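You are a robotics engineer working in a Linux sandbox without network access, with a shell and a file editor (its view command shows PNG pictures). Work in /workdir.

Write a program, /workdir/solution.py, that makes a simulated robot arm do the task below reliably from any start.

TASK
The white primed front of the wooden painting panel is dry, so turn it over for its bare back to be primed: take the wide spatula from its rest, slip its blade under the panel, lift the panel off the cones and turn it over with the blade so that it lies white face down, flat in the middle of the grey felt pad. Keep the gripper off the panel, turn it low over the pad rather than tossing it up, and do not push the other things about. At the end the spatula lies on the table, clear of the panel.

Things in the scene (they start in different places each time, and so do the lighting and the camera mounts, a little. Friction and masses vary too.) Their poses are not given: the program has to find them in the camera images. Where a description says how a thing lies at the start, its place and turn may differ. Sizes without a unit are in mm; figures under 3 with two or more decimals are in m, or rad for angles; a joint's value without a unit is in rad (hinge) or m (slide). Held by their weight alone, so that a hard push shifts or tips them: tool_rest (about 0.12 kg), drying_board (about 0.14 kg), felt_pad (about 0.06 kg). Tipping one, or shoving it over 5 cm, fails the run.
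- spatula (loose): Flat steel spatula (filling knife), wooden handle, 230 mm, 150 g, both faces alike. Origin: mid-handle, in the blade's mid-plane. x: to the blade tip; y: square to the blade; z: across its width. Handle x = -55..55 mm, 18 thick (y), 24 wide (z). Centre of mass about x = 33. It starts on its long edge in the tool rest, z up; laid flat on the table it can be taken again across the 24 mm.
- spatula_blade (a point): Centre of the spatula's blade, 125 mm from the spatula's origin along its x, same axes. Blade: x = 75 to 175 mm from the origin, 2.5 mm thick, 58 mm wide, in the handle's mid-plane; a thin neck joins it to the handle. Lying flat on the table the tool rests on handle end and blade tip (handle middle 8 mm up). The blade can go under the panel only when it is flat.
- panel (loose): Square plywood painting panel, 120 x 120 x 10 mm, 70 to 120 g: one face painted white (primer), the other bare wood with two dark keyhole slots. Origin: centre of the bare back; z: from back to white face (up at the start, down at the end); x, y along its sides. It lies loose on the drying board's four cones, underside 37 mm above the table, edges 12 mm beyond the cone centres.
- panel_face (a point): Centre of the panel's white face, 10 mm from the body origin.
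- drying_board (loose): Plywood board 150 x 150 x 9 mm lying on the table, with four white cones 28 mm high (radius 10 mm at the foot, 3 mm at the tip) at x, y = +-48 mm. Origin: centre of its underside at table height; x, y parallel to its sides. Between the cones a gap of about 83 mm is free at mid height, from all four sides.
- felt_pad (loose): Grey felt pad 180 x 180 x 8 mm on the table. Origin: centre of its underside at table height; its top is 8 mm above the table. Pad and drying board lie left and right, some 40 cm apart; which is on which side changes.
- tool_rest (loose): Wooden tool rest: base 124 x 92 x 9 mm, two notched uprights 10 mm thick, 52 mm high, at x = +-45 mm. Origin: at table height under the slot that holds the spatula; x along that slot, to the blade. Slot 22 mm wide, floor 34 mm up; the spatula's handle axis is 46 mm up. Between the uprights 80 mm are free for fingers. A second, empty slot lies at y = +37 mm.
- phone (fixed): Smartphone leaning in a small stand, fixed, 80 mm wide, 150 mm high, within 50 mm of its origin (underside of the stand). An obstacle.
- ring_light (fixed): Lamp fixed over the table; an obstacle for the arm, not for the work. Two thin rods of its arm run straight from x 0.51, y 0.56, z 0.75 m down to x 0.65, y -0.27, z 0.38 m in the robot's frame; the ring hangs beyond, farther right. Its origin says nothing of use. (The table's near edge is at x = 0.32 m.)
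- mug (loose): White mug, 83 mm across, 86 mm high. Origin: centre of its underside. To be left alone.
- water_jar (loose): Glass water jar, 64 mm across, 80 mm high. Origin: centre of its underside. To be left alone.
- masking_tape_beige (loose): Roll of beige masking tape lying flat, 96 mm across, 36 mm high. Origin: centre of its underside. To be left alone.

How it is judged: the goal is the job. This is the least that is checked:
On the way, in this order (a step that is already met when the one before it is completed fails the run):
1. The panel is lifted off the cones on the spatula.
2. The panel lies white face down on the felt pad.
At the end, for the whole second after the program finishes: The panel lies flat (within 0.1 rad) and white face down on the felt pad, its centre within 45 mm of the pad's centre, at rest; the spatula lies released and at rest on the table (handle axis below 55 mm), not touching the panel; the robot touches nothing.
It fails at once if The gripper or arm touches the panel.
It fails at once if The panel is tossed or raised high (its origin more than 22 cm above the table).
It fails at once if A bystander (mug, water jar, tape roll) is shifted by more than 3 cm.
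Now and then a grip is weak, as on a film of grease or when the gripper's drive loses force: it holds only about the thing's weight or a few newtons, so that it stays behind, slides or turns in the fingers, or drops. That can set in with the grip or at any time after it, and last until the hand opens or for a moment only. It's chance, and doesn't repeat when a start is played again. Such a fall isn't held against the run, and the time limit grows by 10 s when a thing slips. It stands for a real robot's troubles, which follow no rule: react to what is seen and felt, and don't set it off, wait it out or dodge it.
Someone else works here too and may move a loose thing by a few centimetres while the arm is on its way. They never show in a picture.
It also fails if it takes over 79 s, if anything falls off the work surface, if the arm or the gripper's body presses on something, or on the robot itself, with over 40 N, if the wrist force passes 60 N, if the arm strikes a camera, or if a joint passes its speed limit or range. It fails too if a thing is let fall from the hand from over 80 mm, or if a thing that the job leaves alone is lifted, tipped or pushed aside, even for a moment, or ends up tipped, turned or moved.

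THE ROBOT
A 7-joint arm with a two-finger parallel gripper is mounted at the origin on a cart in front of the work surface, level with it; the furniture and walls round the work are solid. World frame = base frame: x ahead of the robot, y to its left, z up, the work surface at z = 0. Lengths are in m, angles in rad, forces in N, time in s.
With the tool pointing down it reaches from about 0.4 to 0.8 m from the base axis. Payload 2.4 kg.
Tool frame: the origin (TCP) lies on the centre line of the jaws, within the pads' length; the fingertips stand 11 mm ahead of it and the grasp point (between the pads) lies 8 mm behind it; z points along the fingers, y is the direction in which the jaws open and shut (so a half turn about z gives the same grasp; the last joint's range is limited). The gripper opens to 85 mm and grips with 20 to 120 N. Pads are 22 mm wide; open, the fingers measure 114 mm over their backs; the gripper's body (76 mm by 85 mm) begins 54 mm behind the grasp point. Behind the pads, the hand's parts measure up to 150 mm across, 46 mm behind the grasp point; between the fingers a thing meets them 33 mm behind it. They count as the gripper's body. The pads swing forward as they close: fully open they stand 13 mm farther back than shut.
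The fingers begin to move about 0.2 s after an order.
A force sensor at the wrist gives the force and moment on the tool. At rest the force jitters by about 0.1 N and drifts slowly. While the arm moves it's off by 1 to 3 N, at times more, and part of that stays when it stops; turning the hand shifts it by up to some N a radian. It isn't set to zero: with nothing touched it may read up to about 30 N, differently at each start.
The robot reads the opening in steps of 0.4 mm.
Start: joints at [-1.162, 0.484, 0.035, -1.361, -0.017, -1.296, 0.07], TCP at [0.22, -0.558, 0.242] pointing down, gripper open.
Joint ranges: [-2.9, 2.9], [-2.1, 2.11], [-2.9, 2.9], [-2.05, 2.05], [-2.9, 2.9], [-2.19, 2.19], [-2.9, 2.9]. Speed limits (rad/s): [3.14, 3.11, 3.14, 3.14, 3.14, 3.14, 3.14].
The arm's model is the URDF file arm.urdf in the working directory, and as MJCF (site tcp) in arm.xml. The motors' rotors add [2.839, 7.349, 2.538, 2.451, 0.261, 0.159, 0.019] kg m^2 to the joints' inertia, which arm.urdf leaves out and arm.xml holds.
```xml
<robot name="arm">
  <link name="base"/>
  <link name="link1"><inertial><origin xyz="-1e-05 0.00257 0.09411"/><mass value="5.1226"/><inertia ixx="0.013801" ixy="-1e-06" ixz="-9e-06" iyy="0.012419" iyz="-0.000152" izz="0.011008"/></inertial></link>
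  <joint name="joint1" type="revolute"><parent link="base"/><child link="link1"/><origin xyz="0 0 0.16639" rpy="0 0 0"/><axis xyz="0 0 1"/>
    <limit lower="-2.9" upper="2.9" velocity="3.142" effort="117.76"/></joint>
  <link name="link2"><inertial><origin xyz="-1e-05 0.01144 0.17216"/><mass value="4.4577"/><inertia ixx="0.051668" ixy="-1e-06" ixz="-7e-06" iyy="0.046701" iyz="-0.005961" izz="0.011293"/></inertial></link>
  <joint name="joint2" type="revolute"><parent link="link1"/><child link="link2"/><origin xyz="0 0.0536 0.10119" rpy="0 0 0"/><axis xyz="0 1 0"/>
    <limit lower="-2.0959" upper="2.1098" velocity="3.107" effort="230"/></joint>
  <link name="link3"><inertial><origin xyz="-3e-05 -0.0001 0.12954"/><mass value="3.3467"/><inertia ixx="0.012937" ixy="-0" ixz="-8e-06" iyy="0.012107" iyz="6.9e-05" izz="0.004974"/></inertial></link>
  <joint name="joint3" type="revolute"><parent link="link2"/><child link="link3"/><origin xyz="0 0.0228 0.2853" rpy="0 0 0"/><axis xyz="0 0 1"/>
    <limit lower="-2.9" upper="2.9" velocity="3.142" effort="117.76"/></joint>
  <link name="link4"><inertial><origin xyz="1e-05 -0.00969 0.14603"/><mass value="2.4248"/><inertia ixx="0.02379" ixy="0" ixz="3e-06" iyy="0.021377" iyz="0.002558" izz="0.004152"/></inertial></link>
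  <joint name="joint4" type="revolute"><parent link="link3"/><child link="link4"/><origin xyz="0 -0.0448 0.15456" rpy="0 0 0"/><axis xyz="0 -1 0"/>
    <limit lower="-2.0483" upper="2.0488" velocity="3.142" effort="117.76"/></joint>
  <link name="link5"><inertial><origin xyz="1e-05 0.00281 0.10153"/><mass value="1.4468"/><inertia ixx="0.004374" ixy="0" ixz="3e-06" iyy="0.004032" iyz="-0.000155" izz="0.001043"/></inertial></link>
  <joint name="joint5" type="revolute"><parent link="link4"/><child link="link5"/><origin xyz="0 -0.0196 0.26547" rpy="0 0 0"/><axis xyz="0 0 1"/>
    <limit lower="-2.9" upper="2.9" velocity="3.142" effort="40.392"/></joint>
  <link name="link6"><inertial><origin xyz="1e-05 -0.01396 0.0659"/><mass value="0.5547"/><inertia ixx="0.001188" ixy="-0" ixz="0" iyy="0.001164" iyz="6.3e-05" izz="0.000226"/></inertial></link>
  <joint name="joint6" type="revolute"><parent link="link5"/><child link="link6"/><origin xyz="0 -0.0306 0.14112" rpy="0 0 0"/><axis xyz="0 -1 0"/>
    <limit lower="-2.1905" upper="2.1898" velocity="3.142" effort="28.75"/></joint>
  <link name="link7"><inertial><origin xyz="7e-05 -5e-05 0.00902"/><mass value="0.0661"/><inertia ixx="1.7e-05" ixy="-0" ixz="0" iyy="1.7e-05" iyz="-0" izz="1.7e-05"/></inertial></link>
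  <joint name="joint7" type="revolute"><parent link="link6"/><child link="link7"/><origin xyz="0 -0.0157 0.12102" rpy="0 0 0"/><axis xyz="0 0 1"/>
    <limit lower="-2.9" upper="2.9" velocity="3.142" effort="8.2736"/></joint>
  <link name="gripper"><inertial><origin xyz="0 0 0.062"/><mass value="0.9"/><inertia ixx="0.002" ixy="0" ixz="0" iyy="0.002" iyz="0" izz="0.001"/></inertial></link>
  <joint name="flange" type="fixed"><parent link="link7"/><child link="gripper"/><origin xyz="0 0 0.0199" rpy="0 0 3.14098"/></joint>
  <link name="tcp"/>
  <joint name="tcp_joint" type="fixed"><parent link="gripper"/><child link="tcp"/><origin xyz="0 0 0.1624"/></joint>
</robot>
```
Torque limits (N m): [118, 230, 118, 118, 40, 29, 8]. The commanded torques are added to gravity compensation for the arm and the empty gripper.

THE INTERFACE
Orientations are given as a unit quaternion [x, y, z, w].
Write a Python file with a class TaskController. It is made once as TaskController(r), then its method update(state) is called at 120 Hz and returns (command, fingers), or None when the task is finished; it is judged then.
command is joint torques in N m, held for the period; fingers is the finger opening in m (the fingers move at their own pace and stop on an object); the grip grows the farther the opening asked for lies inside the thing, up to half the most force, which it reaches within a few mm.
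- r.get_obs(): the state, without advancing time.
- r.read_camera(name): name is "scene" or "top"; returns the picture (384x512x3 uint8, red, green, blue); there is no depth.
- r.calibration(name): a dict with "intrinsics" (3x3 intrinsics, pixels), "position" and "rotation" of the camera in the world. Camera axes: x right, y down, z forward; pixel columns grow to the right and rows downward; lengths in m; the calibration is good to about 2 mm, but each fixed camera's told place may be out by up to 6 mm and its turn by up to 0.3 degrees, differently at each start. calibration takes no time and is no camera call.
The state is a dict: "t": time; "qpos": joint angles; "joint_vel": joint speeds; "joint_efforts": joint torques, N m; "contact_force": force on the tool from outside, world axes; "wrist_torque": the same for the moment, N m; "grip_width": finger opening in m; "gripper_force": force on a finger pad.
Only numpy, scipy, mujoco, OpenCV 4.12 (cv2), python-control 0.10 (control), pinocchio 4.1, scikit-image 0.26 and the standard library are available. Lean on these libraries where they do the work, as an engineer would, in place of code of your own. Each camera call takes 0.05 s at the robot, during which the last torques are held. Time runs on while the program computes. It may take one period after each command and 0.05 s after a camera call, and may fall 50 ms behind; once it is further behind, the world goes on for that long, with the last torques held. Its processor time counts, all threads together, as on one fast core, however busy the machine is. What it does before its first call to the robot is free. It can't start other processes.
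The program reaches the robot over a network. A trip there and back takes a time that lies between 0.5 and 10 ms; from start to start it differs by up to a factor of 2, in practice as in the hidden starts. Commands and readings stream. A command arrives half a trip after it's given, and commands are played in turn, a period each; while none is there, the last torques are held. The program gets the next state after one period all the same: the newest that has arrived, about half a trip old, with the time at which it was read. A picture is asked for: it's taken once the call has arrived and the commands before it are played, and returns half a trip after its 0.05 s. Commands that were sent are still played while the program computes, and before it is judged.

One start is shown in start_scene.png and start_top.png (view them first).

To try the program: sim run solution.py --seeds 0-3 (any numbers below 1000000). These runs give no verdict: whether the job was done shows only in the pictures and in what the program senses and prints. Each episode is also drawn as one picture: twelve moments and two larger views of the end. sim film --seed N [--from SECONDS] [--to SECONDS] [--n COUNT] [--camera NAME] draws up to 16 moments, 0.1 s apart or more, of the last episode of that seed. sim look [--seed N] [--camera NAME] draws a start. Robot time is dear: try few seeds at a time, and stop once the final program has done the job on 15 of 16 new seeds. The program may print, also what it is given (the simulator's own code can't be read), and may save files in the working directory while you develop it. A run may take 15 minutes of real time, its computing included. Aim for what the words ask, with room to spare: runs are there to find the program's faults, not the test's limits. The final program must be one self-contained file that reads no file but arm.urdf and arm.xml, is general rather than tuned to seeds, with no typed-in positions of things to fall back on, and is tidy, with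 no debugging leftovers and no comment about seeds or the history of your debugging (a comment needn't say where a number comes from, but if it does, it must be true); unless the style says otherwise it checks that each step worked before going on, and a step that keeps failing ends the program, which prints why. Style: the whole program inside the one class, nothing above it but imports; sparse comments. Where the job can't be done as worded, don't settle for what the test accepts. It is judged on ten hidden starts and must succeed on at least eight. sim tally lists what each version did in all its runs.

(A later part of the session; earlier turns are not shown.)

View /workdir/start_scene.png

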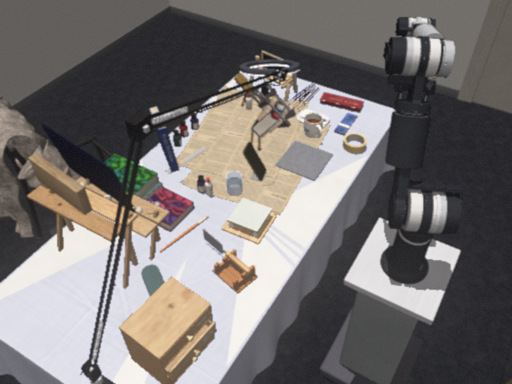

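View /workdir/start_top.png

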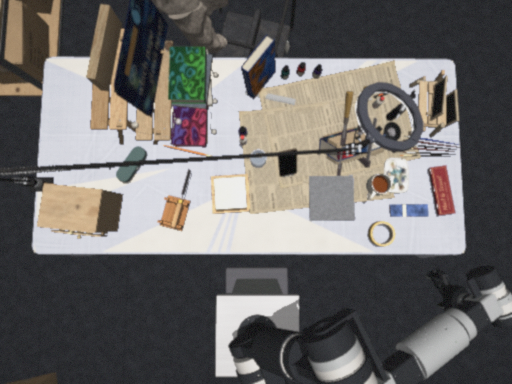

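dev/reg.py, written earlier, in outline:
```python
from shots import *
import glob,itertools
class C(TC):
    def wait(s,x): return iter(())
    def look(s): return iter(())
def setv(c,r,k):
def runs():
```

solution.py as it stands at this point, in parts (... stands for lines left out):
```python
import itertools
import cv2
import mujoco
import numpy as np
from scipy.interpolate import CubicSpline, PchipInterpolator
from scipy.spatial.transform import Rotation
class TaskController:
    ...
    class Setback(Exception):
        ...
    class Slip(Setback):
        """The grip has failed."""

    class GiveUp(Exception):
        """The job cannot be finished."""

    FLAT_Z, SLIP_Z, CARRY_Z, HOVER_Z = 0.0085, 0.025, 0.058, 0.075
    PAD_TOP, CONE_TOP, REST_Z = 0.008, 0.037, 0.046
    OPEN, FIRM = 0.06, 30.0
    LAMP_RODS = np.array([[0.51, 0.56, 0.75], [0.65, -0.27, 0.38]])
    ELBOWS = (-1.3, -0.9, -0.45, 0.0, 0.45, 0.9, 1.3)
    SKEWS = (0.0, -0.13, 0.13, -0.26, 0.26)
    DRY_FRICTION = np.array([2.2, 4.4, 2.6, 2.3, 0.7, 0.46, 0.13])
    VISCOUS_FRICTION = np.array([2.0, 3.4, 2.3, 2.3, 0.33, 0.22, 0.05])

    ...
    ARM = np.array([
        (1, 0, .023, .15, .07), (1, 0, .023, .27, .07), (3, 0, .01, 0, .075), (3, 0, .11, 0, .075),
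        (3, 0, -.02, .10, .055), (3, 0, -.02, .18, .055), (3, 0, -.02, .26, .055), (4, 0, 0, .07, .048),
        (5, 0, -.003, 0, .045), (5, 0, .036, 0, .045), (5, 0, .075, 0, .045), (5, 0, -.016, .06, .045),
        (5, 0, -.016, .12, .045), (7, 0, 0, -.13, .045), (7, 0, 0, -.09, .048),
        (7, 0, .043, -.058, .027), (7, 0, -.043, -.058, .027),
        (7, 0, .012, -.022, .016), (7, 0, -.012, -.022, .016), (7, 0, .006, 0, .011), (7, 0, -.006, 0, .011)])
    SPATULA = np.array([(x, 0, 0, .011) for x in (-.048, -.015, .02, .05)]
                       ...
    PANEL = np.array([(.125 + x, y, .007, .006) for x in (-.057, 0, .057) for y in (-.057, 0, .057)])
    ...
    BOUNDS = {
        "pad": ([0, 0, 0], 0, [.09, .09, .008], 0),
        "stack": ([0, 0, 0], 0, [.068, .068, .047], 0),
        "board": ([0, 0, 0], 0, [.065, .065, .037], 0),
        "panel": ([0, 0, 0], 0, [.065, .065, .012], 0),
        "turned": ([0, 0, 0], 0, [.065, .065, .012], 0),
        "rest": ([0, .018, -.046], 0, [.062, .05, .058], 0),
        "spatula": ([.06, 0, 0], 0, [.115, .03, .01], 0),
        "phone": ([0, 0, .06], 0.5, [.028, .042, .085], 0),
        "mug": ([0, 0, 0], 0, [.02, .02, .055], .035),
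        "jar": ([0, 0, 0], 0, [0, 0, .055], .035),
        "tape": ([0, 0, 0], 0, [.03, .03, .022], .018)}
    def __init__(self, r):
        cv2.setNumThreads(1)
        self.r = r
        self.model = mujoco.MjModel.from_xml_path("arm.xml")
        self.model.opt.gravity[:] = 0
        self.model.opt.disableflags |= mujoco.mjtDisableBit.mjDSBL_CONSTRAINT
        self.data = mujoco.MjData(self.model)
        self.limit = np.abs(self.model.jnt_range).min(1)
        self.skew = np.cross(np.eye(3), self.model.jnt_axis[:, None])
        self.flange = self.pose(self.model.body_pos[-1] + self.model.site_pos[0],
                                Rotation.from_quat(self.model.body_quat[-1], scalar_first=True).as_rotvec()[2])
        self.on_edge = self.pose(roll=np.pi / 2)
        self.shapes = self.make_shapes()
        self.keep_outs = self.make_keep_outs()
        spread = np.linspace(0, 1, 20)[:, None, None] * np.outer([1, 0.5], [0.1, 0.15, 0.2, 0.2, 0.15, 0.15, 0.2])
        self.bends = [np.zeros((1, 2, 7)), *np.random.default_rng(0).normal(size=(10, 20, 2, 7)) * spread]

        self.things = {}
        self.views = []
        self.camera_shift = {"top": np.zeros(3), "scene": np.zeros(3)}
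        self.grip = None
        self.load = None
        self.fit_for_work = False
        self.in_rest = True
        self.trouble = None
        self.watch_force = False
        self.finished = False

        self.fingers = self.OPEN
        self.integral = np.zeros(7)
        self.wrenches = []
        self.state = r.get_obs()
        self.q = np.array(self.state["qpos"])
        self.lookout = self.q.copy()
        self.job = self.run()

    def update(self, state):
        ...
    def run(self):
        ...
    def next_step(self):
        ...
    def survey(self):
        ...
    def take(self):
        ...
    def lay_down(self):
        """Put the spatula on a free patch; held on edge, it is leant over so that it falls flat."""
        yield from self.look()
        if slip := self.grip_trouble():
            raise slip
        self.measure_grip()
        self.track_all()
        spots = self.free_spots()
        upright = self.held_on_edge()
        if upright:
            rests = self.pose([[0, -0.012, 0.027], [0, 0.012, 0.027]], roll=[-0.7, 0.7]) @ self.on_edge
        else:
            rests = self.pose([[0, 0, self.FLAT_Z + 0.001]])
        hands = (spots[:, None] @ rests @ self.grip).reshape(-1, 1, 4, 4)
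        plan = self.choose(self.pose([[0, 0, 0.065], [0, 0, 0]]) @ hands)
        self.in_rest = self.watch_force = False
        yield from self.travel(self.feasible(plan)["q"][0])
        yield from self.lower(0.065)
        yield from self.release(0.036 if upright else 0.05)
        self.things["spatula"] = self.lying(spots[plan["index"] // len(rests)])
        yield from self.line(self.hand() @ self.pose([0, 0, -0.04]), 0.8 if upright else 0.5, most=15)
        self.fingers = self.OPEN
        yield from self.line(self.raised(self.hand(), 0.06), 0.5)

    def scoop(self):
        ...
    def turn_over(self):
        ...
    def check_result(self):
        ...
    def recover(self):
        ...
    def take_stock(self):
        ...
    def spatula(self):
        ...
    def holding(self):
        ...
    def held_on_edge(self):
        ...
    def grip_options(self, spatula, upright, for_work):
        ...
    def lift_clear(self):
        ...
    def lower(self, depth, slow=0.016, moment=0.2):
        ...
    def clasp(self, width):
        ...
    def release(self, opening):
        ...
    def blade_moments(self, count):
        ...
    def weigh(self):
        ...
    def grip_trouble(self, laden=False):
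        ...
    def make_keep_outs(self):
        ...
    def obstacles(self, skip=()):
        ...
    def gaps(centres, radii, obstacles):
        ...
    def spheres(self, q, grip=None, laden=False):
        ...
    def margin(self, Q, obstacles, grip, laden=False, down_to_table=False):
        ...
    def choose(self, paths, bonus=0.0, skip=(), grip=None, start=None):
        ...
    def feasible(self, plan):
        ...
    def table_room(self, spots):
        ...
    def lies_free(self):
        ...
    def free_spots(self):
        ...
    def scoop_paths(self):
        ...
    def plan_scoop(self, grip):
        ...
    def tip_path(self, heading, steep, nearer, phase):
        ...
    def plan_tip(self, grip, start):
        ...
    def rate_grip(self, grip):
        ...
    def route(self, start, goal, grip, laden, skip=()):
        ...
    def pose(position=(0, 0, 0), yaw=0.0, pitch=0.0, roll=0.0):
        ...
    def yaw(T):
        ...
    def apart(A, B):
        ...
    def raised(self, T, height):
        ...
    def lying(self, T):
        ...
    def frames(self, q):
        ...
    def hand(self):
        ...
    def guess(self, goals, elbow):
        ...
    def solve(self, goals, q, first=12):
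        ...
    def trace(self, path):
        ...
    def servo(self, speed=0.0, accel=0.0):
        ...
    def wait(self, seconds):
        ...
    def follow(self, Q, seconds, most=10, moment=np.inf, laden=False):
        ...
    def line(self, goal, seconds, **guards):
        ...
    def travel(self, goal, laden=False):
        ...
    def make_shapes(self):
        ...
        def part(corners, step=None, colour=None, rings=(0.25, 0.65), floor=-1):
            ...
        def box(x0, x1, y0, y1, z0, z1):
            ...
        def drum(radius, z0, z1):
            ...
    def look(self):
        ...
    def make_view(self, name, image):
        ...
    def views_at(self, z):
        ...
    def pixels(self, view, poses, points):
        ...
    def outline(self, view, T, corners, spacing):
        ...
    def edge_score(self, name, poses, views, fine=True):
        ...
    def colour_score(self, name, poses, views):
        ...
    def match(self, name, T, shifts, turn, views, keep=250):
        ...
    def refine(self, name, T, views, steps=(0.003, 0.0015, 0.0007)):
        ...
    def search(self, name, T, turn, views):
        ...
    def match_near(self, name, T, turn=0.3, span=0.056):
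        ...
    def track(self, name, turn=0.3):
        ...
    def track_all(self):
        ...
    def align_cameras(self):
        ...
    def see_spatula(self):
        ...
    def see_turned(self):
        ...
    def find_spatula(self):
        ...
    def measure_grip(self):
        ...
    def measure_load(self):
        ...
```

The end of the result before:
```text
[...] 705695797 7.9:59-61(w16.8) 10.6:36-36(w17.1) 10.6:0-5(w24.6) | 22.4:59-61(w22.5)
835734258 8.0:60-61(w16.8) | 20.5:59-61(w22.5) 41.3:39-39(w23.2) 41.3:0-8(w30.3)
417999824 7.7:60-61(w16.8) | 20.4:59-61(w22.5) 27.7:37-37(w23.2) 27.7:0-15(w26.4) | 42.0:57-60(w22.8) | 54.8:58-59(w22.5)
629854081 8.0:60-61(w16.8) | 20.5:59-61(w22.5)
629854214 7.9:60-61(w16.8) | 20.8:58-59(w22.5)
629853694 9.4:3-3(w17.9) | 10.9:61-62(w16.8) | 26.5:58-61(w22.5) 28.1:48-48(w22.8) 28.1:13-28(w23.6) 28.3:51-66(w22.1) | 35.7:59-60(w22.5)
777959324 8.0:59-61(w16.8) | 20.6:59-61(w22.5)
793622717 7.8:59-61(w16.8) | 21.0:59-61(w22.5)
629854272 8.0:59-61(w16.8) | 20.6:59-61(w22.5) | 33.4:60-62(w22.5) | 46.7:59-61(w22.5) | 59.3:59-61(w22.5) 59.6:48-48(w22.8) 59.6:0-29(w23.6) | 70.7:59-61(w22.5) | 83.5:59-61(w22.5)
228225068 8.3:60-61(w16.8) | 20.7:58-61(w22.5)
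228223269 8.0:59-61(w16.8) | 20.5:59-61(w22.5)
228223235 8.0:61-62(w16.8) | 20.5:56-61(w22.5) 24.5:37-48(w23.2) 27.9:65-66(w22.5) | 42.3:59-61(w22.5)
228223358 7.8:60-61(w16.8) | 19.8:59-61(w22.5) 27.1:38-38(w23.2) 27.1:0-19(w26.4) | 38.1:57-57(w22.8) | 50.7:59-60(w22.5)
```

```bash
cd /workdir && sed -i 's/OPEN, FIRM = 0.06, 30.0/OPEN, FIRM = 0.06, 50.0/; s/self\.skew\b/self.axis_cross/g' solution.py && python - <<'E'
s=open('/workdir/solution.py').read()
s=s.replace('''        self.fingers = self.OPEN
        self.integral''','''        self.dt = 0.0
        self.fingers = self.OPEN
        self.integral''')
s=s.replace('''        T[:, :7, :3, :3] = np.eye(3) + np.sin(q) * self.axis_cross + (1 - np.cos(q)) * (self.axis_cross @ self.axis_cross)
''','''        K = self.axis_cross
        T[:, :7, :3, :3] = np.eye(3) + np.sin(q) * K + (1 - np.cos(q)) * (K @ K)
''')
open('/workdir/solution.py','w').write(s)
E
grep -n axis_cross solution.py; sim tally | tail -4; cd dev; cat > ana5.py <<'E'
from reg import *
ids='448152375 448152362 448152336 448152595 597962864 587697661 228225068 228223269 228223235'.split()
for id,r,c,looks in runs():
    if id not in ids: continue
    print(id);T0=dict(c.things)
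    for k,w,t in looks[1:]:
        setv(c,r,k);row=[]
        for n,m in(('pad','pad'),('stack','board'),('rest','rest'),('mug','mug'),('jar','jar'),('tape','tape')):
            if n not in T0: continue
            F,sc=c.match_near(m,T0[n],.2*(n in('pad','stack','rest')),.042);d=(F-T0[n])[:2,3]*1e3
            row.append('%s %4.0f %4.0f %3.0f (%.2f)'%(n,*d,57.3*(c.yaw(F)-c.yaw(T0[n])),sc))
        print('  %5.1f %-12s'%(t,w),' | '.join(row))
E
OMP_NUM_THREADS=1 python ana5.py
```

```text
69:        self.axis_cross = np.cross(np.eye(3), self.model.jnt_axis[:, None])
612:        K = self.axis_cross
version 15, dev/inj_I.py: 1 runs, on seeds 20; peak wrist force 56 N, highest fall 20 mm, largest shift of a thing to be left alone 4 mm
version 16, dev/inj_I.py: 2 runs, on seeds 20; peak wrist force 30 N, highest fall 19 mm, largest shift of a thing to be left alone 4 mm
version 17, dev/logrun.py: 9 runs, on seeds 21-28; peak wrist force 22 N, highest fall 27 mm, largest shift of a thing to be left alone 4 mm
The program as it stands hasn't run.
448152375
    0.8 take         pad   -1    1  -0 (0.69) | stack   -1   -3   0 (0.48) | rest    1   -2   0 (0.62) | mug   -8    9  -4 (0.48) | jar    0    0  -1 (0.54) | tape   -3    0   1 (0.59)
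    4.8 take         pad   -1    1  -0 (0.61) | stack   -1   -3   0 (0.48) | rest    2   -3   1 (0.49) | mug   -8    9  -5 (0.47) | jar   -1    1  -2 (0.51) | tape    0    0  -3 (0.52)
    9.2 lay_down     pad   -1    1  -0 (0.61) | stack    0   -4  -1 (0.48) | rest    1    0   1 (0.40) | mug   -8    9  -4 (0.47) | jar    0    0   3 (0.50) | tape    0    0  -3 (0.52)
   15.2 take         pad   -1    3   0 (0.54) | stack   -1   -3   0 (0.48) | rest    1   -1   2 (0.39) | mug    0    0   0 (0.46) | jar    0    0  -1 (0.54) | tape   -3    0   1 (0.64)
   16.7 take         pad   -1    2  -0 (0.67) | stack    0   -3   1 (0.43) | rest    1   -1   2 (0.39) | mug    0    0   0 (0.50) | jar   -1    0  -2 (0.55) | tape   -3    0   1 (0.64)
   23.7 scoop        pad   -1    1  -0 (0.60) | stack   -1   -3   0 (0.45) | rest    0    0   0 (0.39) | mug    0    0   0 (0.50) | jar    0    0  -1 (0.54) | tape   -2    0   2 (0.62)
   24.7 scoop        pad   -1    2  -0 (0.62) | stack   -1   -4   0 (0.45) | rest    0    0   0 (0.39) | mug   -1    1   0 (0.50) | jar    0    0  -1 (0.54) | tape    3    1   2 (0.50)
   29.0 turn_over    pad   -1    1  -0 (0.64) | stack    0   -1  -0 (0.46) | rest    1   -1   2 (0.39) | mug   -8   10  -3 (0.48) | jar    0    0  -1 (0.54) | tape    0    0  -3 (0.55)
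   33.2 turn_over    pad   -1    1  -1 (0.65) | stack   -1   -2  -0 (0.51) | rest    1   -1   2 (0.39) | mug    0    0   0 (0.50) | jar   -1    0  -2 (0.55) | tape   -3    0   1 (0.64)
   40.2 lay_down     pad   -2    2  -0 (0.50) | stack   -1   -1   0 (0.59) | rest    1   -1   2 (0.39) | mug    0    0   0 (0.51) | jar    0    0  -1 (0.53) | tape   -3    0   1 (0.63)
   45.9 check_result pad   -1    2  -1 (0.55) | stack   -1   -2  -0 (0.49) | rest    0    0   0 (0.39) | mug    0    0   0 (0.51) | jar    0    0  -1 (0.54) | tape   -3    0   1 (0.64)
448152362
    0.9 take         pad    1    0   0 (0.70) | stack   -1    2   1 (0.57) | rest    1   -1   1 (0.65) | mug    1   -1   0 (0.47) | jar    1   -2   3 (0.46) | tape    0   -1  -1 (0.71)
    5.0 take         pad    1    0   0 (0.59) | stack   -1    2   1 (0.56) | rest    1   -2   1 (0.56) | mug    0    0   0 (0.47) | jar    0   -1   3 (0.44) | tape    0    0  -3 (0.53)
    9.3 lay_down     pad    1    0   0 (0.59) | stack   -1    2   1 (0.55) | rest    0    1   1 (0.47) | mug    0    0   0 (0.47) | jar    1   -1   3 (0.44) | tape    0    0  -3 (0.53)
   17.3 take         pad    1    0   0 (0.68) | stack   -1    2   1 (0.48) | rest    1    0   1 (0.43) | mug    0    0   0 (0.44) | jar   -2   -1  -0 (0.44) | tape    0    0   0 (0.53)
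   18.6 take         pad    1    0   0 (0.68) | stack   -1    2   2 (0.52) | rest    1    1   0 (0.42) | mug    1   -6  -3 (0.45) | jar    1   -2   3 (0.46) | tape    0    0   0 (0.68)
   24.2 scoop        pad    1   -1   0 (0.64) | stack   -1    2   1 (0.56) | rest    1    1   1 (0.42) | mug    3   -6   2 (0.45) | jar    1   -2   3 (0.46) | tape    1    0  -2 (0.67)
   25.2 scoop        pad    1   -1   0 (0.64) | stack   -1    2   1 (0.57) | rest    1    1   1 (0.42) | mug    1   -6  -3 (0.45) | jar    1   -2   3 (0.46) | tape    0    0   3 (0.62)
   29.6 turn_over    pad    1   -1   0 (0.69) | stack   -1    2   2 (0.43) | rest    1    2   0 (0.42) | mug    0    0   0 (0.44) | jar    1   -1   3 (0.45) | tape    0    0  -2 (0.56)
   33.6 turn_over    pad    1    0   0 (0.68) | stack   -2    2   1 (0.69) | rest    1    2   1 (0.43) | mug    1    0   0 (0.48) | jar    1   -2   3 (0.46) | tape    1   -2   1 (0.45)
   41.2 turn_over    pad    1   -1   0 (0.55) | stack   -2    2   1 (0.69) | rest    1    1   1 (0.42) | mug    2    0  -0 (0.48) | jar    1   -2   3 (0.46) | tape    2   -1  -1 (0.53)
   41.4 lay_down     pad    1   -1   0 (0.55) | stack   -2    2   1 (0.70) | rest    1    1   1 (0.42) | mug    2    0  -0 (0.48) | jar    1   -2   3 (0.46) | tape    2   -1  -2 (0.53)
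   47.4 check_result pad    1   -1   0 (0.53) | stack   -2    2   1 (0.64) | rest    1    2   0 (0.43) | mug    0    0   0 (0.44) | jar    1   -2   3 (0.46) | tape    0    0   0 (0.55)
448152336
    1.1 take         pad   -1    0   0 (0.59) | stack    2    0   0 (0.50) | rest    2   -2   0 (0.62) | mug   -1   -2   2 (0.48) | jar    1   -1  -0 (0.48) | tape   -2    1   1 (0.57)
    5.1 take         pad    0    0   0 (0.48) | stack    1    1   0 (0.49) | rest    2   -2   0 (0.56) | mug   -2    0  -2 (0.46) | jar    0   -0   3 (0.43) | tape    0    0   0 (0.48)
    9.5 lay_down     pad    0    0   0 (0.48) | stack    1    1   0 (0.49) | rest    3    0  -0 (0.45) | mug   -1   -1   2 (0.45) | jar    0   -0   3 (0.43) | tape    0    0   0 (0.48)
   16.6 take         pad   -1    0   0 (0.47) | stack    2    0   0 (0.50) | rest    3   -1   0 (0.41) | mug    0   -1  -1 (0.45) | jar    1   -1  -0 (0.48) | tape   -2    1   1 (0.57)
   18.7 take         pad    0    0   0 (0.54) | stack    2    0   1 (0.48) | rest    3   -1   0 (0.41) | mug    0    0   0 (0.45) | jar    1   -1  -0 (0.48) | tape    0    0   0 (0.45)
   24.6 scoop        pad   -1    1   0 (0.56) | stack    2    0   0 (0.51) | rest    3   -1   0 (0.41) | mug    0   -3   0 (0.48) | jar    1   -1  -0 (0.48) | tape   -2    1   3 (0.55)
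   25.7 scoop        pad    0    0   0 (0.55) | stack    2    0   1 (0.50) | rest    3   -1   0 (0.41) | mug    0   -3   2 (0.48) | jar    1   -1  -0 (0.48) | tape   -1    1   2 (0.53)
   30.1 turn_over    pad   -1    1   0 (0.59) | stack    0    1  -1 (0.47) | rest    3   -1   0 (0.41) | mug    0   -3   0 (0.46) | jar    1   -1  -0 (0.46) | tape   -1    0   1 (0.52)
   34.9 turn_over    pad   -1    1   0 (0.54) | stack    1    0   0 (0.59) | rest    3   -1   0 (0.41) | mug    0   -2   1 (0.48) | jar    1   -1  -0 (0.48) | tape   -2    1   1 (0.57)
   43.7 turn_over    pad   -1    0  -0 (0.43) | stack    0    0   0 (0.59) | rest    3   -1   0 (0.41) | mug    0   -2   1 (0.49) | jar    1   -1  -0 (0.48) | tape   -2    1   1 (0.57)
   44.0 lay_down     pad   -1    1  -0 (0.43) | stack    0    0   0 (0.59) | rest    3   -1   0 (0.41) | mug    0   -3   2 (0.49) | jar    1   -1  -0 (0.48) | tape   -2    1   1 (0.57)
   48.9 check_result pad   -1    0  -0 (0.43) | stack    1    0   1 (0.58) | rest    3   -1   0 (0.41) | mug    0   -3   1 (0.48) | jar    1   -1  -0 (0.48) | tape   -2    1   1 (0.57)
448152595
    0.8 take         pad    0    1  -0 (0.64) | stack    1    2  -1 (0.48) | rest    1   -3   1 (0.69) | mug    1    0   0 (0.56) | jar    2    1  -2 (0.50) | tape   -1    2  -2 (0.62)
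    4.8 take         pad   20   -4  -1 (0.51) | stack    1    2  -1 (0.48) | rest    1   -2   1 (0.57) | mug    0    1   1 (0.55) | jar    2    2  -3 (0.47) | tape    0    0   0 (0.49)
    9.2 lay_down     pad   19   -4  -0 (0.51) | stack    1    2  -1 (0.48) | rest    1   -1   1 (0.50) | mug    0    1   1 (0.54) | jar    2    2  -3 (0.47) | tape    0    0   0 (0.49)
   16.4 take         pad   20   -2  -1 (0.51) | stack    1    2  -1 (0.48) | rest    0   -1  -1 (0.47) | mug    2   -1   2 (0.53) | jar    2    1  -1 (0.50) | tape   -1    2  -0 (0.61)
   18.3 take         pad   20   -3  -1 (0.59) | stack    1    2  -1 (0.45) | rest    0   -1  -2 (0.47) | mug    0    0   0 (0.54) | jar    2    1  -1 (0.50) | tape    0    0   0 (0.49)
   24.3 scoop        pad   19   -2  -0 (0.61) | stack    1    2  -1 (0.48) | rest    0   -1  -2 (0.47) | mug    0   -2  -3 (0.57) | jar    2    1  -1 (0.50) | tape   -1    2  -2 (0.62)
   25.4 scoop        pad   20   -3  -1 (0.61) | stack    1    2  -1 (0.48) | rest    0   -1  -2 (0.47) | mug    1    0   0 (0.55) | jar    2    2  -2 (0.50) | tape   -1    2  -0 (0.57)
   29.7 turn_over    pad   19   -3  -1 (0.63) | stack    1    2   0 (0.44) | rest    0   -1  -2 (0.47) | mug    0    0   0 (0.53) | jar    2    1   1 (0.49) | tape    0    1  -2 (0.57)
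   34.6 turn_over    pad   19   -2  -0 (0.57) | stack    0    2  -1 (0.53) | rest    0   -1  -2 (0.47) | mug    0   -1  -1 (0.58) | jar    1    0   1 (0.48) | tape   -1    2   2 (0.60)
   43.5 turn_over    pad   19   -3  -0 (0.48) | stack    0    2  -1 (0.53) | rest    0   -1  -1 (0.47) | mug    0   -2  -2 (0.58) | jar    2    1  -3 (0.48) | tape   -1    2  -3 (0.62)
   43.7 lay_down     pad   19   -3  -0 (0.48) | stack    0    2  -1 (0.53) | rest    0   -1  -2 (0.47) | mug    1   -1  -1 (0.58) | jar    1    2  -3 (0.48) | tape   -1    2  -2 (0.61)
   48.7 check_result pad   20   -3  -1 (0.50) | stack    0    2  -2 (0.53) | rest    0   -1  -2 (0.47) | mug    1    0   0 (0.55) | jar    2    1  -2 (0.50) | tape   -1    2  -0 (0.61)
597962864
    0.8 take         pad   -1    0   0 (0.72) | stack    1    0   2 (0.45) | rest    1   -1   1 (0.64) | mug    0    0   0 (0.56) | jar   -1    0   1 (0.50) | tape   -1   -1   3 (0.70)
    4.8 take         pad    0    0   0 (0.60) | stack    0    0   1 (0.43) | rest    1    0   0 (0.55) | mug   -2    2  -3 (0.55) | jar    0    0  -3 (0.44) | tape    0    0   3 (0.53)
    9.3 lay_down     pad    0    0   0 (0.59) | stack    0    1   2 (0.42) | rest    2    2   2 (0.48) | mug   -2    2  -3 (0.54) | jar   -1    0   1 (0.45) | tape    0    0   3 (0.53)
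   17.6 take         pad    0    0   0 (0.65) | stack    1   -6   1 (0.45) | rest    1    2  -0 (0.45) | mug    0    0   0 (0.53) | jar   -1    0   0 (0.50) | tape    0    0   1 (0.52)
   19.1 take         pad    0    0   0 (0.63) | stack    1   -1   2 (0.44) | rest    1    2  -0 (0.45) | mug    0    0   0 (0.53) | jar   -1    0   1 (0.50) | tape    1    1  -1 (0.53)
   24.4 scoop        pad    0    0   0 (0.64) | stack    0   -6   0 (0.45) | rest    1    2  -1 (0.45) | mug    0    0   0 (0.53) | jar    0   -1   0 (0.50) | tape    0    0   2 (0.53)
   25.4 scoop        pad    0    0   0 (0.61) | stack    1   -6   0 (0.46) | rest    1    2  -1 (0.45) | mug    0    0   0 (0.53) | jar   -1    0   1 (0.50) | tape    0    0   2 (0.53)
   29.7 turn_over    pad   -1   -1  -0 (0.62) | stack    0    0   2 (0.42) | rest    1    2  -1 (0.46) | mug    0    0   0 (0.54) | jar   -1    0  -3 (0.46) | tape    0    0   1 (0.53)
   33.6 turn_over    pad    0    0   0 (0.65) | stack    0    0   2 (0.54) | rest    1    2  -0 (0.45) | mug    0    0   0 (0.53) | jar   -1    0   1 (0.50) | tape   -1   -1   2 (0.67)
   41.6 turn_over    pad    0    0   0 (0.52) | stack    0    0   2 (0.54) | rest    1    2  -0 (0.45) | mug    0    0   0 (0.53) | jar   -1    0   1 (0.51) | tape   -1   -1  -1 (0.70)
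   41.9 lay_down     pad    0    0   0 (0.52) | stack    0    0   2 (0.54) | rest    1    2  -1 (0.45) | mug    0    0   0 (0.53) | jar   -1    0   1 (0.50) | tape   -1   -1  -1 (0.70)
   46.8 check_result pad    0    0   0 (0.53) | stack    0    0   2 (0.54) | rest    1    2  -0 (0.45) | mug    0    0   1 (0.54) | jar   -1    0   1 (0.50) | tape   -1   -2  -3 (0.70)
587697661
    0.8 take         pad   -1    0  -0 (0.66) | stack    0    0   1 (0.50) | rest    3   -1   1 (0.62) | mug   -1   -1  -2 (0.52) | jar    1    0  -3 (0.48) | tape   -3    1   3 (0.68)
    4.6 take         pad   29   17   0 (0.54) | stack    0    0   1 (0.51) | rest    2   -1   1 (0.50) | mug   -2    1  -1 (0.52) | jar    1    0  -3 (0.45) | tape    0    0   0 (0.53)
    9.8 take         pad   29   17  -1 (0.54) | stack    0    0   1 (0.51) | rest    3    2   1 (0.50) | mug   -1   -1  -3 (0.53) | jar    1    0  -3 (0.45) | tape    0    0   0 (0.53)
   11.6 take         pad   29   17  -1 (0.54) | stack    0    0   1 (0.51) | rest    3    1   1 (0.50) | mug   -2    0  -3 (0.52) | jar    1    0  -3 (0.46) | tape    0    0   0 (0.53)
   16.9 take         pad   29   17  -1 (0.54) | stack    0    0   0 (0.51) | rest    3    4   2 (0.49) | mug   -2    0  -3 (0.52) | jar    1    0  -3 (0.45) | tape    0    0   0 (0.53)
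   18.7 take         pad   29   17  -1 (0.54) | stack    0    0   1 (0.51) | rest    3    5   2 (0.50) | mug   -1   -1  -3 (0.53) | jar    1    0  -3 (0.46) | tape    0    0   0 (0.53)
   24.0 take         pad   29   17  -1 (0.54) | stack    0    0   1 (0.52) | rest    3    6   3 (0.49) | mug   -1    0  -0 (0.52) | jar    1    0  -3 (0.46) | tape    0    0   0 (0.53)
   25.8 take         pad   29   17  -1 (0.54) | stack    0    0   1 (0.51) | rest    3    6   3 (0.49) | mug    0   -1  -0 (0.53) | jar    1    0  -3 (0.46) | tape    0    0   0 (0.53)
   30.2 lay_down     pad   29   17  -1 (0.54) | stack    0    0   1 (0.51) | rest    4   10   1 (0.43) | mug    0   -1  -0 (0.53) | jar    1    0  -3 (0.46) | tape    0    0   0 (0.53)
   37.1 take         pad   30   16  -0 (0.52) | stack    1    0   1 (0.48) | rest    5   13   7 (0.41) | mug    0    0   0 (0.51) | jar    2    0  -3 (0.45) | tape   -1    0   0 (0.51)
   38.8 take         pad   29   16  -1 (0.57) | stack    0    0   1 (0.48) | rest    5   13   6 (0.41) | mug    0    0   0 (0.51) | jar    1    0  -3 (0.48) | tape    0    0   0 (0.53)
   45.4 scoop        pad   30   16  -0 (0.54) | stack    1    0   1 (0.46) | rest    6   13   6 (0.39) | mug   -2    1  -3 (0.52) | jar    0    1  -3 (0.42) | tape    0    0   0 (0.53)
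   46.4 scoop        pad   30   16  -0 (0.53) | stack   -1    0   1 (0.49) | rest    6   13   6 (0.38) | mug   -2    1  -3 (0.52) | jar    0    1  -3 (0.43) | tape    0    0   0 (0.53)
   50.7 turn_over    pad   30   16  -0 (0.58) | stack    0   -2   0 (0.44) | rest    5   13   7 (0.40) | mug    0    0   0 (0.51) | jar    0    1  -3 (0.42) | tape    0    0   0 (0.53)
   53.4 turn_over    pad   30   18   0 (0.57) | stack    0   -1   1 (0.55) | rest    5   13   7 (0.41) | mug    0   -1  -0 (0.53) | jar    1    0  -3 (0.48) | tape   -3    1   3 (0.68)
   62.3 turn_over    pad   30   17  -0 (0.49) | stack   -1    0   1 (0.54) | rest    5   13   6 (0.41) | mug    2   -4   0 (0.54) | jar    1    0  -3 (0.48) | tape   -3    1   3 (0.68)
   62.5 lay_down     pad   30   17  -1 (0.49) | stack   -1    0   1 (0.54) | rest    5   13   7 (0.41) | mug    2   -4   0 (0.54) | jar    1    0  -3 (0.48) | tape   -3    1   3 (0.68)
   68.2 check_result pad   29   16   0 (0.49) | stack   -1    0   1 (0.57) | rest    5   13   7 (0.41) | mug    1   -1  -2 (0.52) | jar    1    0  -3 (0.48) | tape   -3    1   3 (0.68)
228225068
    0.9 take         pad   -1    1   0 (0.71) | stack    0    1   1 (0.49) | rest    3   -3   2 (0.61) | mug   -1    1  -2 (0.50) | jar  -29    7   5 (0.33) | tape   -1    1   0 (0.62)
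    5.2 take         pad    0    0   0 (0.55) | stack    0    1   1 (0.49) | rest    2   -2   1 (0.53) | mug   -1    0  -3 (0.50) | jar   -1    0   0 (0.36) | tape    0    0   1 (0.50)
    9.6 lay_down     pad    0    0   0 (0.55) | stack    0    1   1 (0.49) | rest    4    5   3 (0.44) | mug   -1    1  -1 (0.50) | jar   -4    0   1 (0.35) | tape    0    0   1 (0.50)
   15.9 take         pad    0    0   0 (0.63) | stack    0    1   1 (0.44) | rest    6    4   3 (0.40) | mug   -2    3  -2 (0.51) | jar    2    1   3 (0.38) | tape    1    0  -3 (0.51)
   17.6 take         pad    0    1   0 (0.66) | stack    0    1   1 (0.44) | rest    4    3   3 (0.42) | mug    0    0   0 (0.52) | jar    3    1   3 (0.38) | tape    0    0  -2 (0.57)
   23.9 scoop        pad   -1    1   0 (0.69) | stack    0    1   1 (0.45) | rest    4    3   3 (0.43) | mug    0   -2   0 (0.55) | jar  -26    8   5 (0.34) | tape   -1    1   0 (0.63)
   25.0 scoop        pad   -1    1   0 (0.70) | stack    0    1   1 (0.45) | rest    4    3   3 (0.42) | mug    0    0   0 (0.53) | jar  -27    8   5 (0.34) | tape   -1    1   1 (0.63)
   29.3 turn_over    pad    0    1   0 (0.70) | stack    0    1   1 (0.41) | rest    4    3   3 (0.43) | mug    0    1  -2 (0.52) | jar    0    0  -2 (0.36) | tape    0    0  -2 (0.58)
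   33.5 turn_over    pad    0    1   0 (0.64) | stack   -1    1   1 (0.57) | rest    4    3   3 (0.43) | mug    0    1  -1 (0.52) | jar    2   -1   3 (0.36) | tape   -1    1   0 (0.63)
   41.5 turn_over    pad    0    1   0 (0.52) | stack   -1    0   1 (0.57) | rest    4    3   3 (0.43) | mug    0    1  -2 (0.52) | jar    2    1   3 (0.35) | tape   -1    1   0 (0.62)
   41.8 lay_down     pad    0    1   0 (0.52) | stack   -1    0   1 (0.57) | rest    4    3   3 (0.43) | mug    0    1  -2 (0.52) | jar    3    0   3 (0.36) | tape   -1    1   0 (0.62)
   46.8 check_result pad   -1    1   0 (0.55) | stack    0    0   1 (0.55) | rest    4    3   3 (0.43) | mug    0    0   0 (0.54) | jar    2    1   3 (0.29) | tape   -1    1   0 (0.62)
228223269
    0.8 take         pad   -1    1   0 (0.63) | stack   -1   -1  -1 (0.39) | rest    0   -1   1 (0.65) | mug    0   -5  -3 (0.56) | jar    1   -1   2 (0.49) | tape   -1   -2   0 (0.54)
    4.9 take         pad  -32  -14  -0 (0.59) | stack   -1   -1  -0 (0.43) | rest    0   -1   1 (0.58) | mug    0   -1  -1 (0.57) | jar    0   -1   0 (0.45) | tape    0    0   3 (0.45)
    9.3 lay_down     pad  -32  -14  -0 (0.58) | stack   -1   -1  -0 (0.43) | rest   -1    1   1 (0.47) | mug    0   -1  -1 (0.57) | jar    0   -1   0 (0.45) | tape    0    0   2 (0.45)
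   15.6 take         pad  -32  -13   0 (0.55) | stack   16  -27   7 (0.39) | rest    0    3   0 (0.45) | mug    0    0  -0 (0.53) | jar    1   -2   2 (0.47) | tape    0   -1   2 (0.44)
   17.4 take         pad  -32  -13   0 (0.60) | stack    1    4  -0 (0.37) | rest    0    3   0 (0.45) | mug    0    0  -0 (0.53) | jar    1   -1   1 (0.49) | tape    0    0   3 (0.44)
   22.9 scoop        pad  -32  -13   0 (0.60) | stack    1    3  -0 (0.37) | rest    0    3   0 (0.45) | mug    0    0  -0 (0.53) | jar    1   -1   2 (0.49) | tape    0    0   3 (0.43)
   23.9 scoop        pad  -32  -13   0 (0.59) | stack    1    4   0 (0.37) | rest    0    3   0 (0.45) | mug    0    0  -0 (0.53) | jar    1   -1   2 (0.49) | tape   -2   -1   3 (0.44)
   28.2 turn_over    pad  -32  -14   0 (0.67) | stack  -30   47   8 (0.43) | rest    0    3  -0 (0.44) | mug    0    0  -0 (0.53) | jar    1   -1   2 (0.49) | tape    0    0   3 (0.42)
   32.2 turn_over    pad  -32  -13   0 (0.62) | stack    0    1   0 (0.41) | rest    0    3   0 (0.45) | mug    0    0  -0 (0.53) | jar    1   -1   2 (0.49) | tape    0    0   2 (0.44)
   40.6 turn_over    pad  -32  -14   0 (0.51) | stack    0    1   0 (0.41) | rest    0    3   0 (0.45) | mug    0    0  -0 (0.53) | jar    1   -1   2 (0.49) | tape    0    1   2 (0.44)
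   40.9 lay_down     pad  -32  -14   0 (0.51) | stack    0    1   0 (0.41) | rest    0    3   0 (0.45) | mug    0    0  -0 (0.53) | jar    1   -1   2 (0.49) | tape    0    0   0 (0.44)
   45.8 check_result pad  -32  -14   0 (0.52) | stack    0    1   0 (0.42) | rest    0    3   0 (0.45) | mug    0    0  -0 (0.53) | jar    1   -1   1 (0.49) | tape    0    0  -3 (0.44)
228223235
    0.8 take         pad   -3    1  -0 (0.66) | stack    1    0   0 (0.49) | rest    2   -3   1 (0.68) | mug    0   -2   3 (0.54) | jar    0   -1  -3 (0.48) | tape   -2    1  -3 (0.67)
    4.9 take         pad  -29   18  -1 (0.55) | stack    1    0  -0 (0.51) | rest    1   -2   1 (0.60) | mug    0   -2   3 (0.55) | jar    0    0  -2 (0.46) | tape    0    0   0 (0.52)
    9.3 lay_down     pad  -29   18  -1 (0.55) | stack    0    0  -0 (0.50) | rest    0   -2   0 (0.47) | mug    0   -2   3 (0.54) | jar    0    0  -1 (0.45) | tape    0    0   0 (0.52)
   15.6 take         pad  -28   18  -1 (0.60) | stack    1   -2  -0 (0.48) | rest    1   -2   0 (0.41) | mug    0    0   1 (0.54) | jar    0   -3  -1 (0.44) | tape    0    0   2 (0.53)
   17.4 take         pad  -28   19  -1 (0.60) | stack    1    0   0 (0.46) | rest    0   -2   0 (0.45) | mug    0    0   0 (0.53) | jar    0   -1  -3 (0.48) | tape   -1    0   0 (0.58)
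   23.8 scoop        pad  -28   19  -1 (0.60) | stack    1    0   0 (0.48) | rest    0   -2   0 (0.45) | mug    1   -1   0 (0.53) | jar    1   -1  -3 (0.48) | tape    0    0   0 (0.52)
   24.9 scoop        pad  -28   18  -1 (0.59) | stack    1    1   0 (0.49) | rest    0   -2   0 (0.45) | mug    0    0   0 (0.53) | jar    0   -1  -3 (0.48) | tape    0    0   0 (0.52)
   32.8 lay_down     pad  -28   19  -1 (0.62) | stack    1    0   0 (0.48) | rest    0   -2   0 (0.45) | mug    0   -3  -2 (0.54) | jar    0   -1  -3 (0.48) | tape   -1    0  -1 (0.59)
   37.6 take         pad  -28   19  -1 (0.61) | stack    1    0   0 (0.46) | rest    0   -2   0 (0.45) | mug    1   -1   0 (0.53) | jar    1   -1  -3 (0.48) | tape   -1    0  -0 (0.62)
   39.2 take         pad  -28   19  -1 (0.61) | stack    1    0   0 (0.46) | rest    0   -2   0 (0.45) | mug    0    0   0 (0.53) | jar    0   -1  -3 (0.48) | tape    0    0   2 (0.55)
   44.8 scoop        pad  -28   18  -1 (0.60) | stack    1    0   0 (0.48) | rest    0   -2   0 (0.45) | mug    1   -1  -1 (0.53) | jar    0   -1  -3 (0.48) | tape    0    0   0 (0.52)
   45.9 scoop        pad  -28   18  -1 (0.58) | stack    1    1   0 (0.49) | rest    0   -2   0 (0.45) | mug    0    0   0 (0.53) | jar    0   -1  -3 (0.48) | tape    0    0   0 (0.52)
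   50.2 turn_over    pad  -29   18  -1 (0.62) | stack    0    1  -0 (0.43) | rest    0   -2   0 (0.45) | mug   -1    0  -1 (0.52) | jar    1   -2  -3 (0.46) | tape    0    0   0 (0.52)
   54.2 turn_over    pad  -28   18  -1 (0.57) | stack    0    0  -0 (0.53) | rest    0   -2   0 (0.45) | mug    0    0   0 (0.53) | jar    1   -1  -3 (0.48) | tape   -2    1  -3 (0.67)
   62.3 turn_over    pad  -28   19  -1 (0.49) | stack    0    0  -0 (0.53) | rest    0   -2   0 (0.45) | mug    0    0   0 (0.53) | jar    1   -1  -3 (0.48) | tape   -2    1  -3 (0.67)
   62.5 lay_down     pad  -28   19  -1 (0.49) | stack    0    0  -0 (0.53) | rest    0   -2   0 (0.45) | mug    0    0   0 (0.53) | jar    0   -1  -3 (0.48) | tape   -2    1  -3 (0.67)
   67.5 check_result pad  -28   19  -1 (0.49) | stack    0    0  -0 (0.52) | rest    0   -2   0 (0.45) | mug    0    0   0 (0.53) | jar    0   -1  -3 (0.48) | tape   -2    0  -3 (0.64)
```

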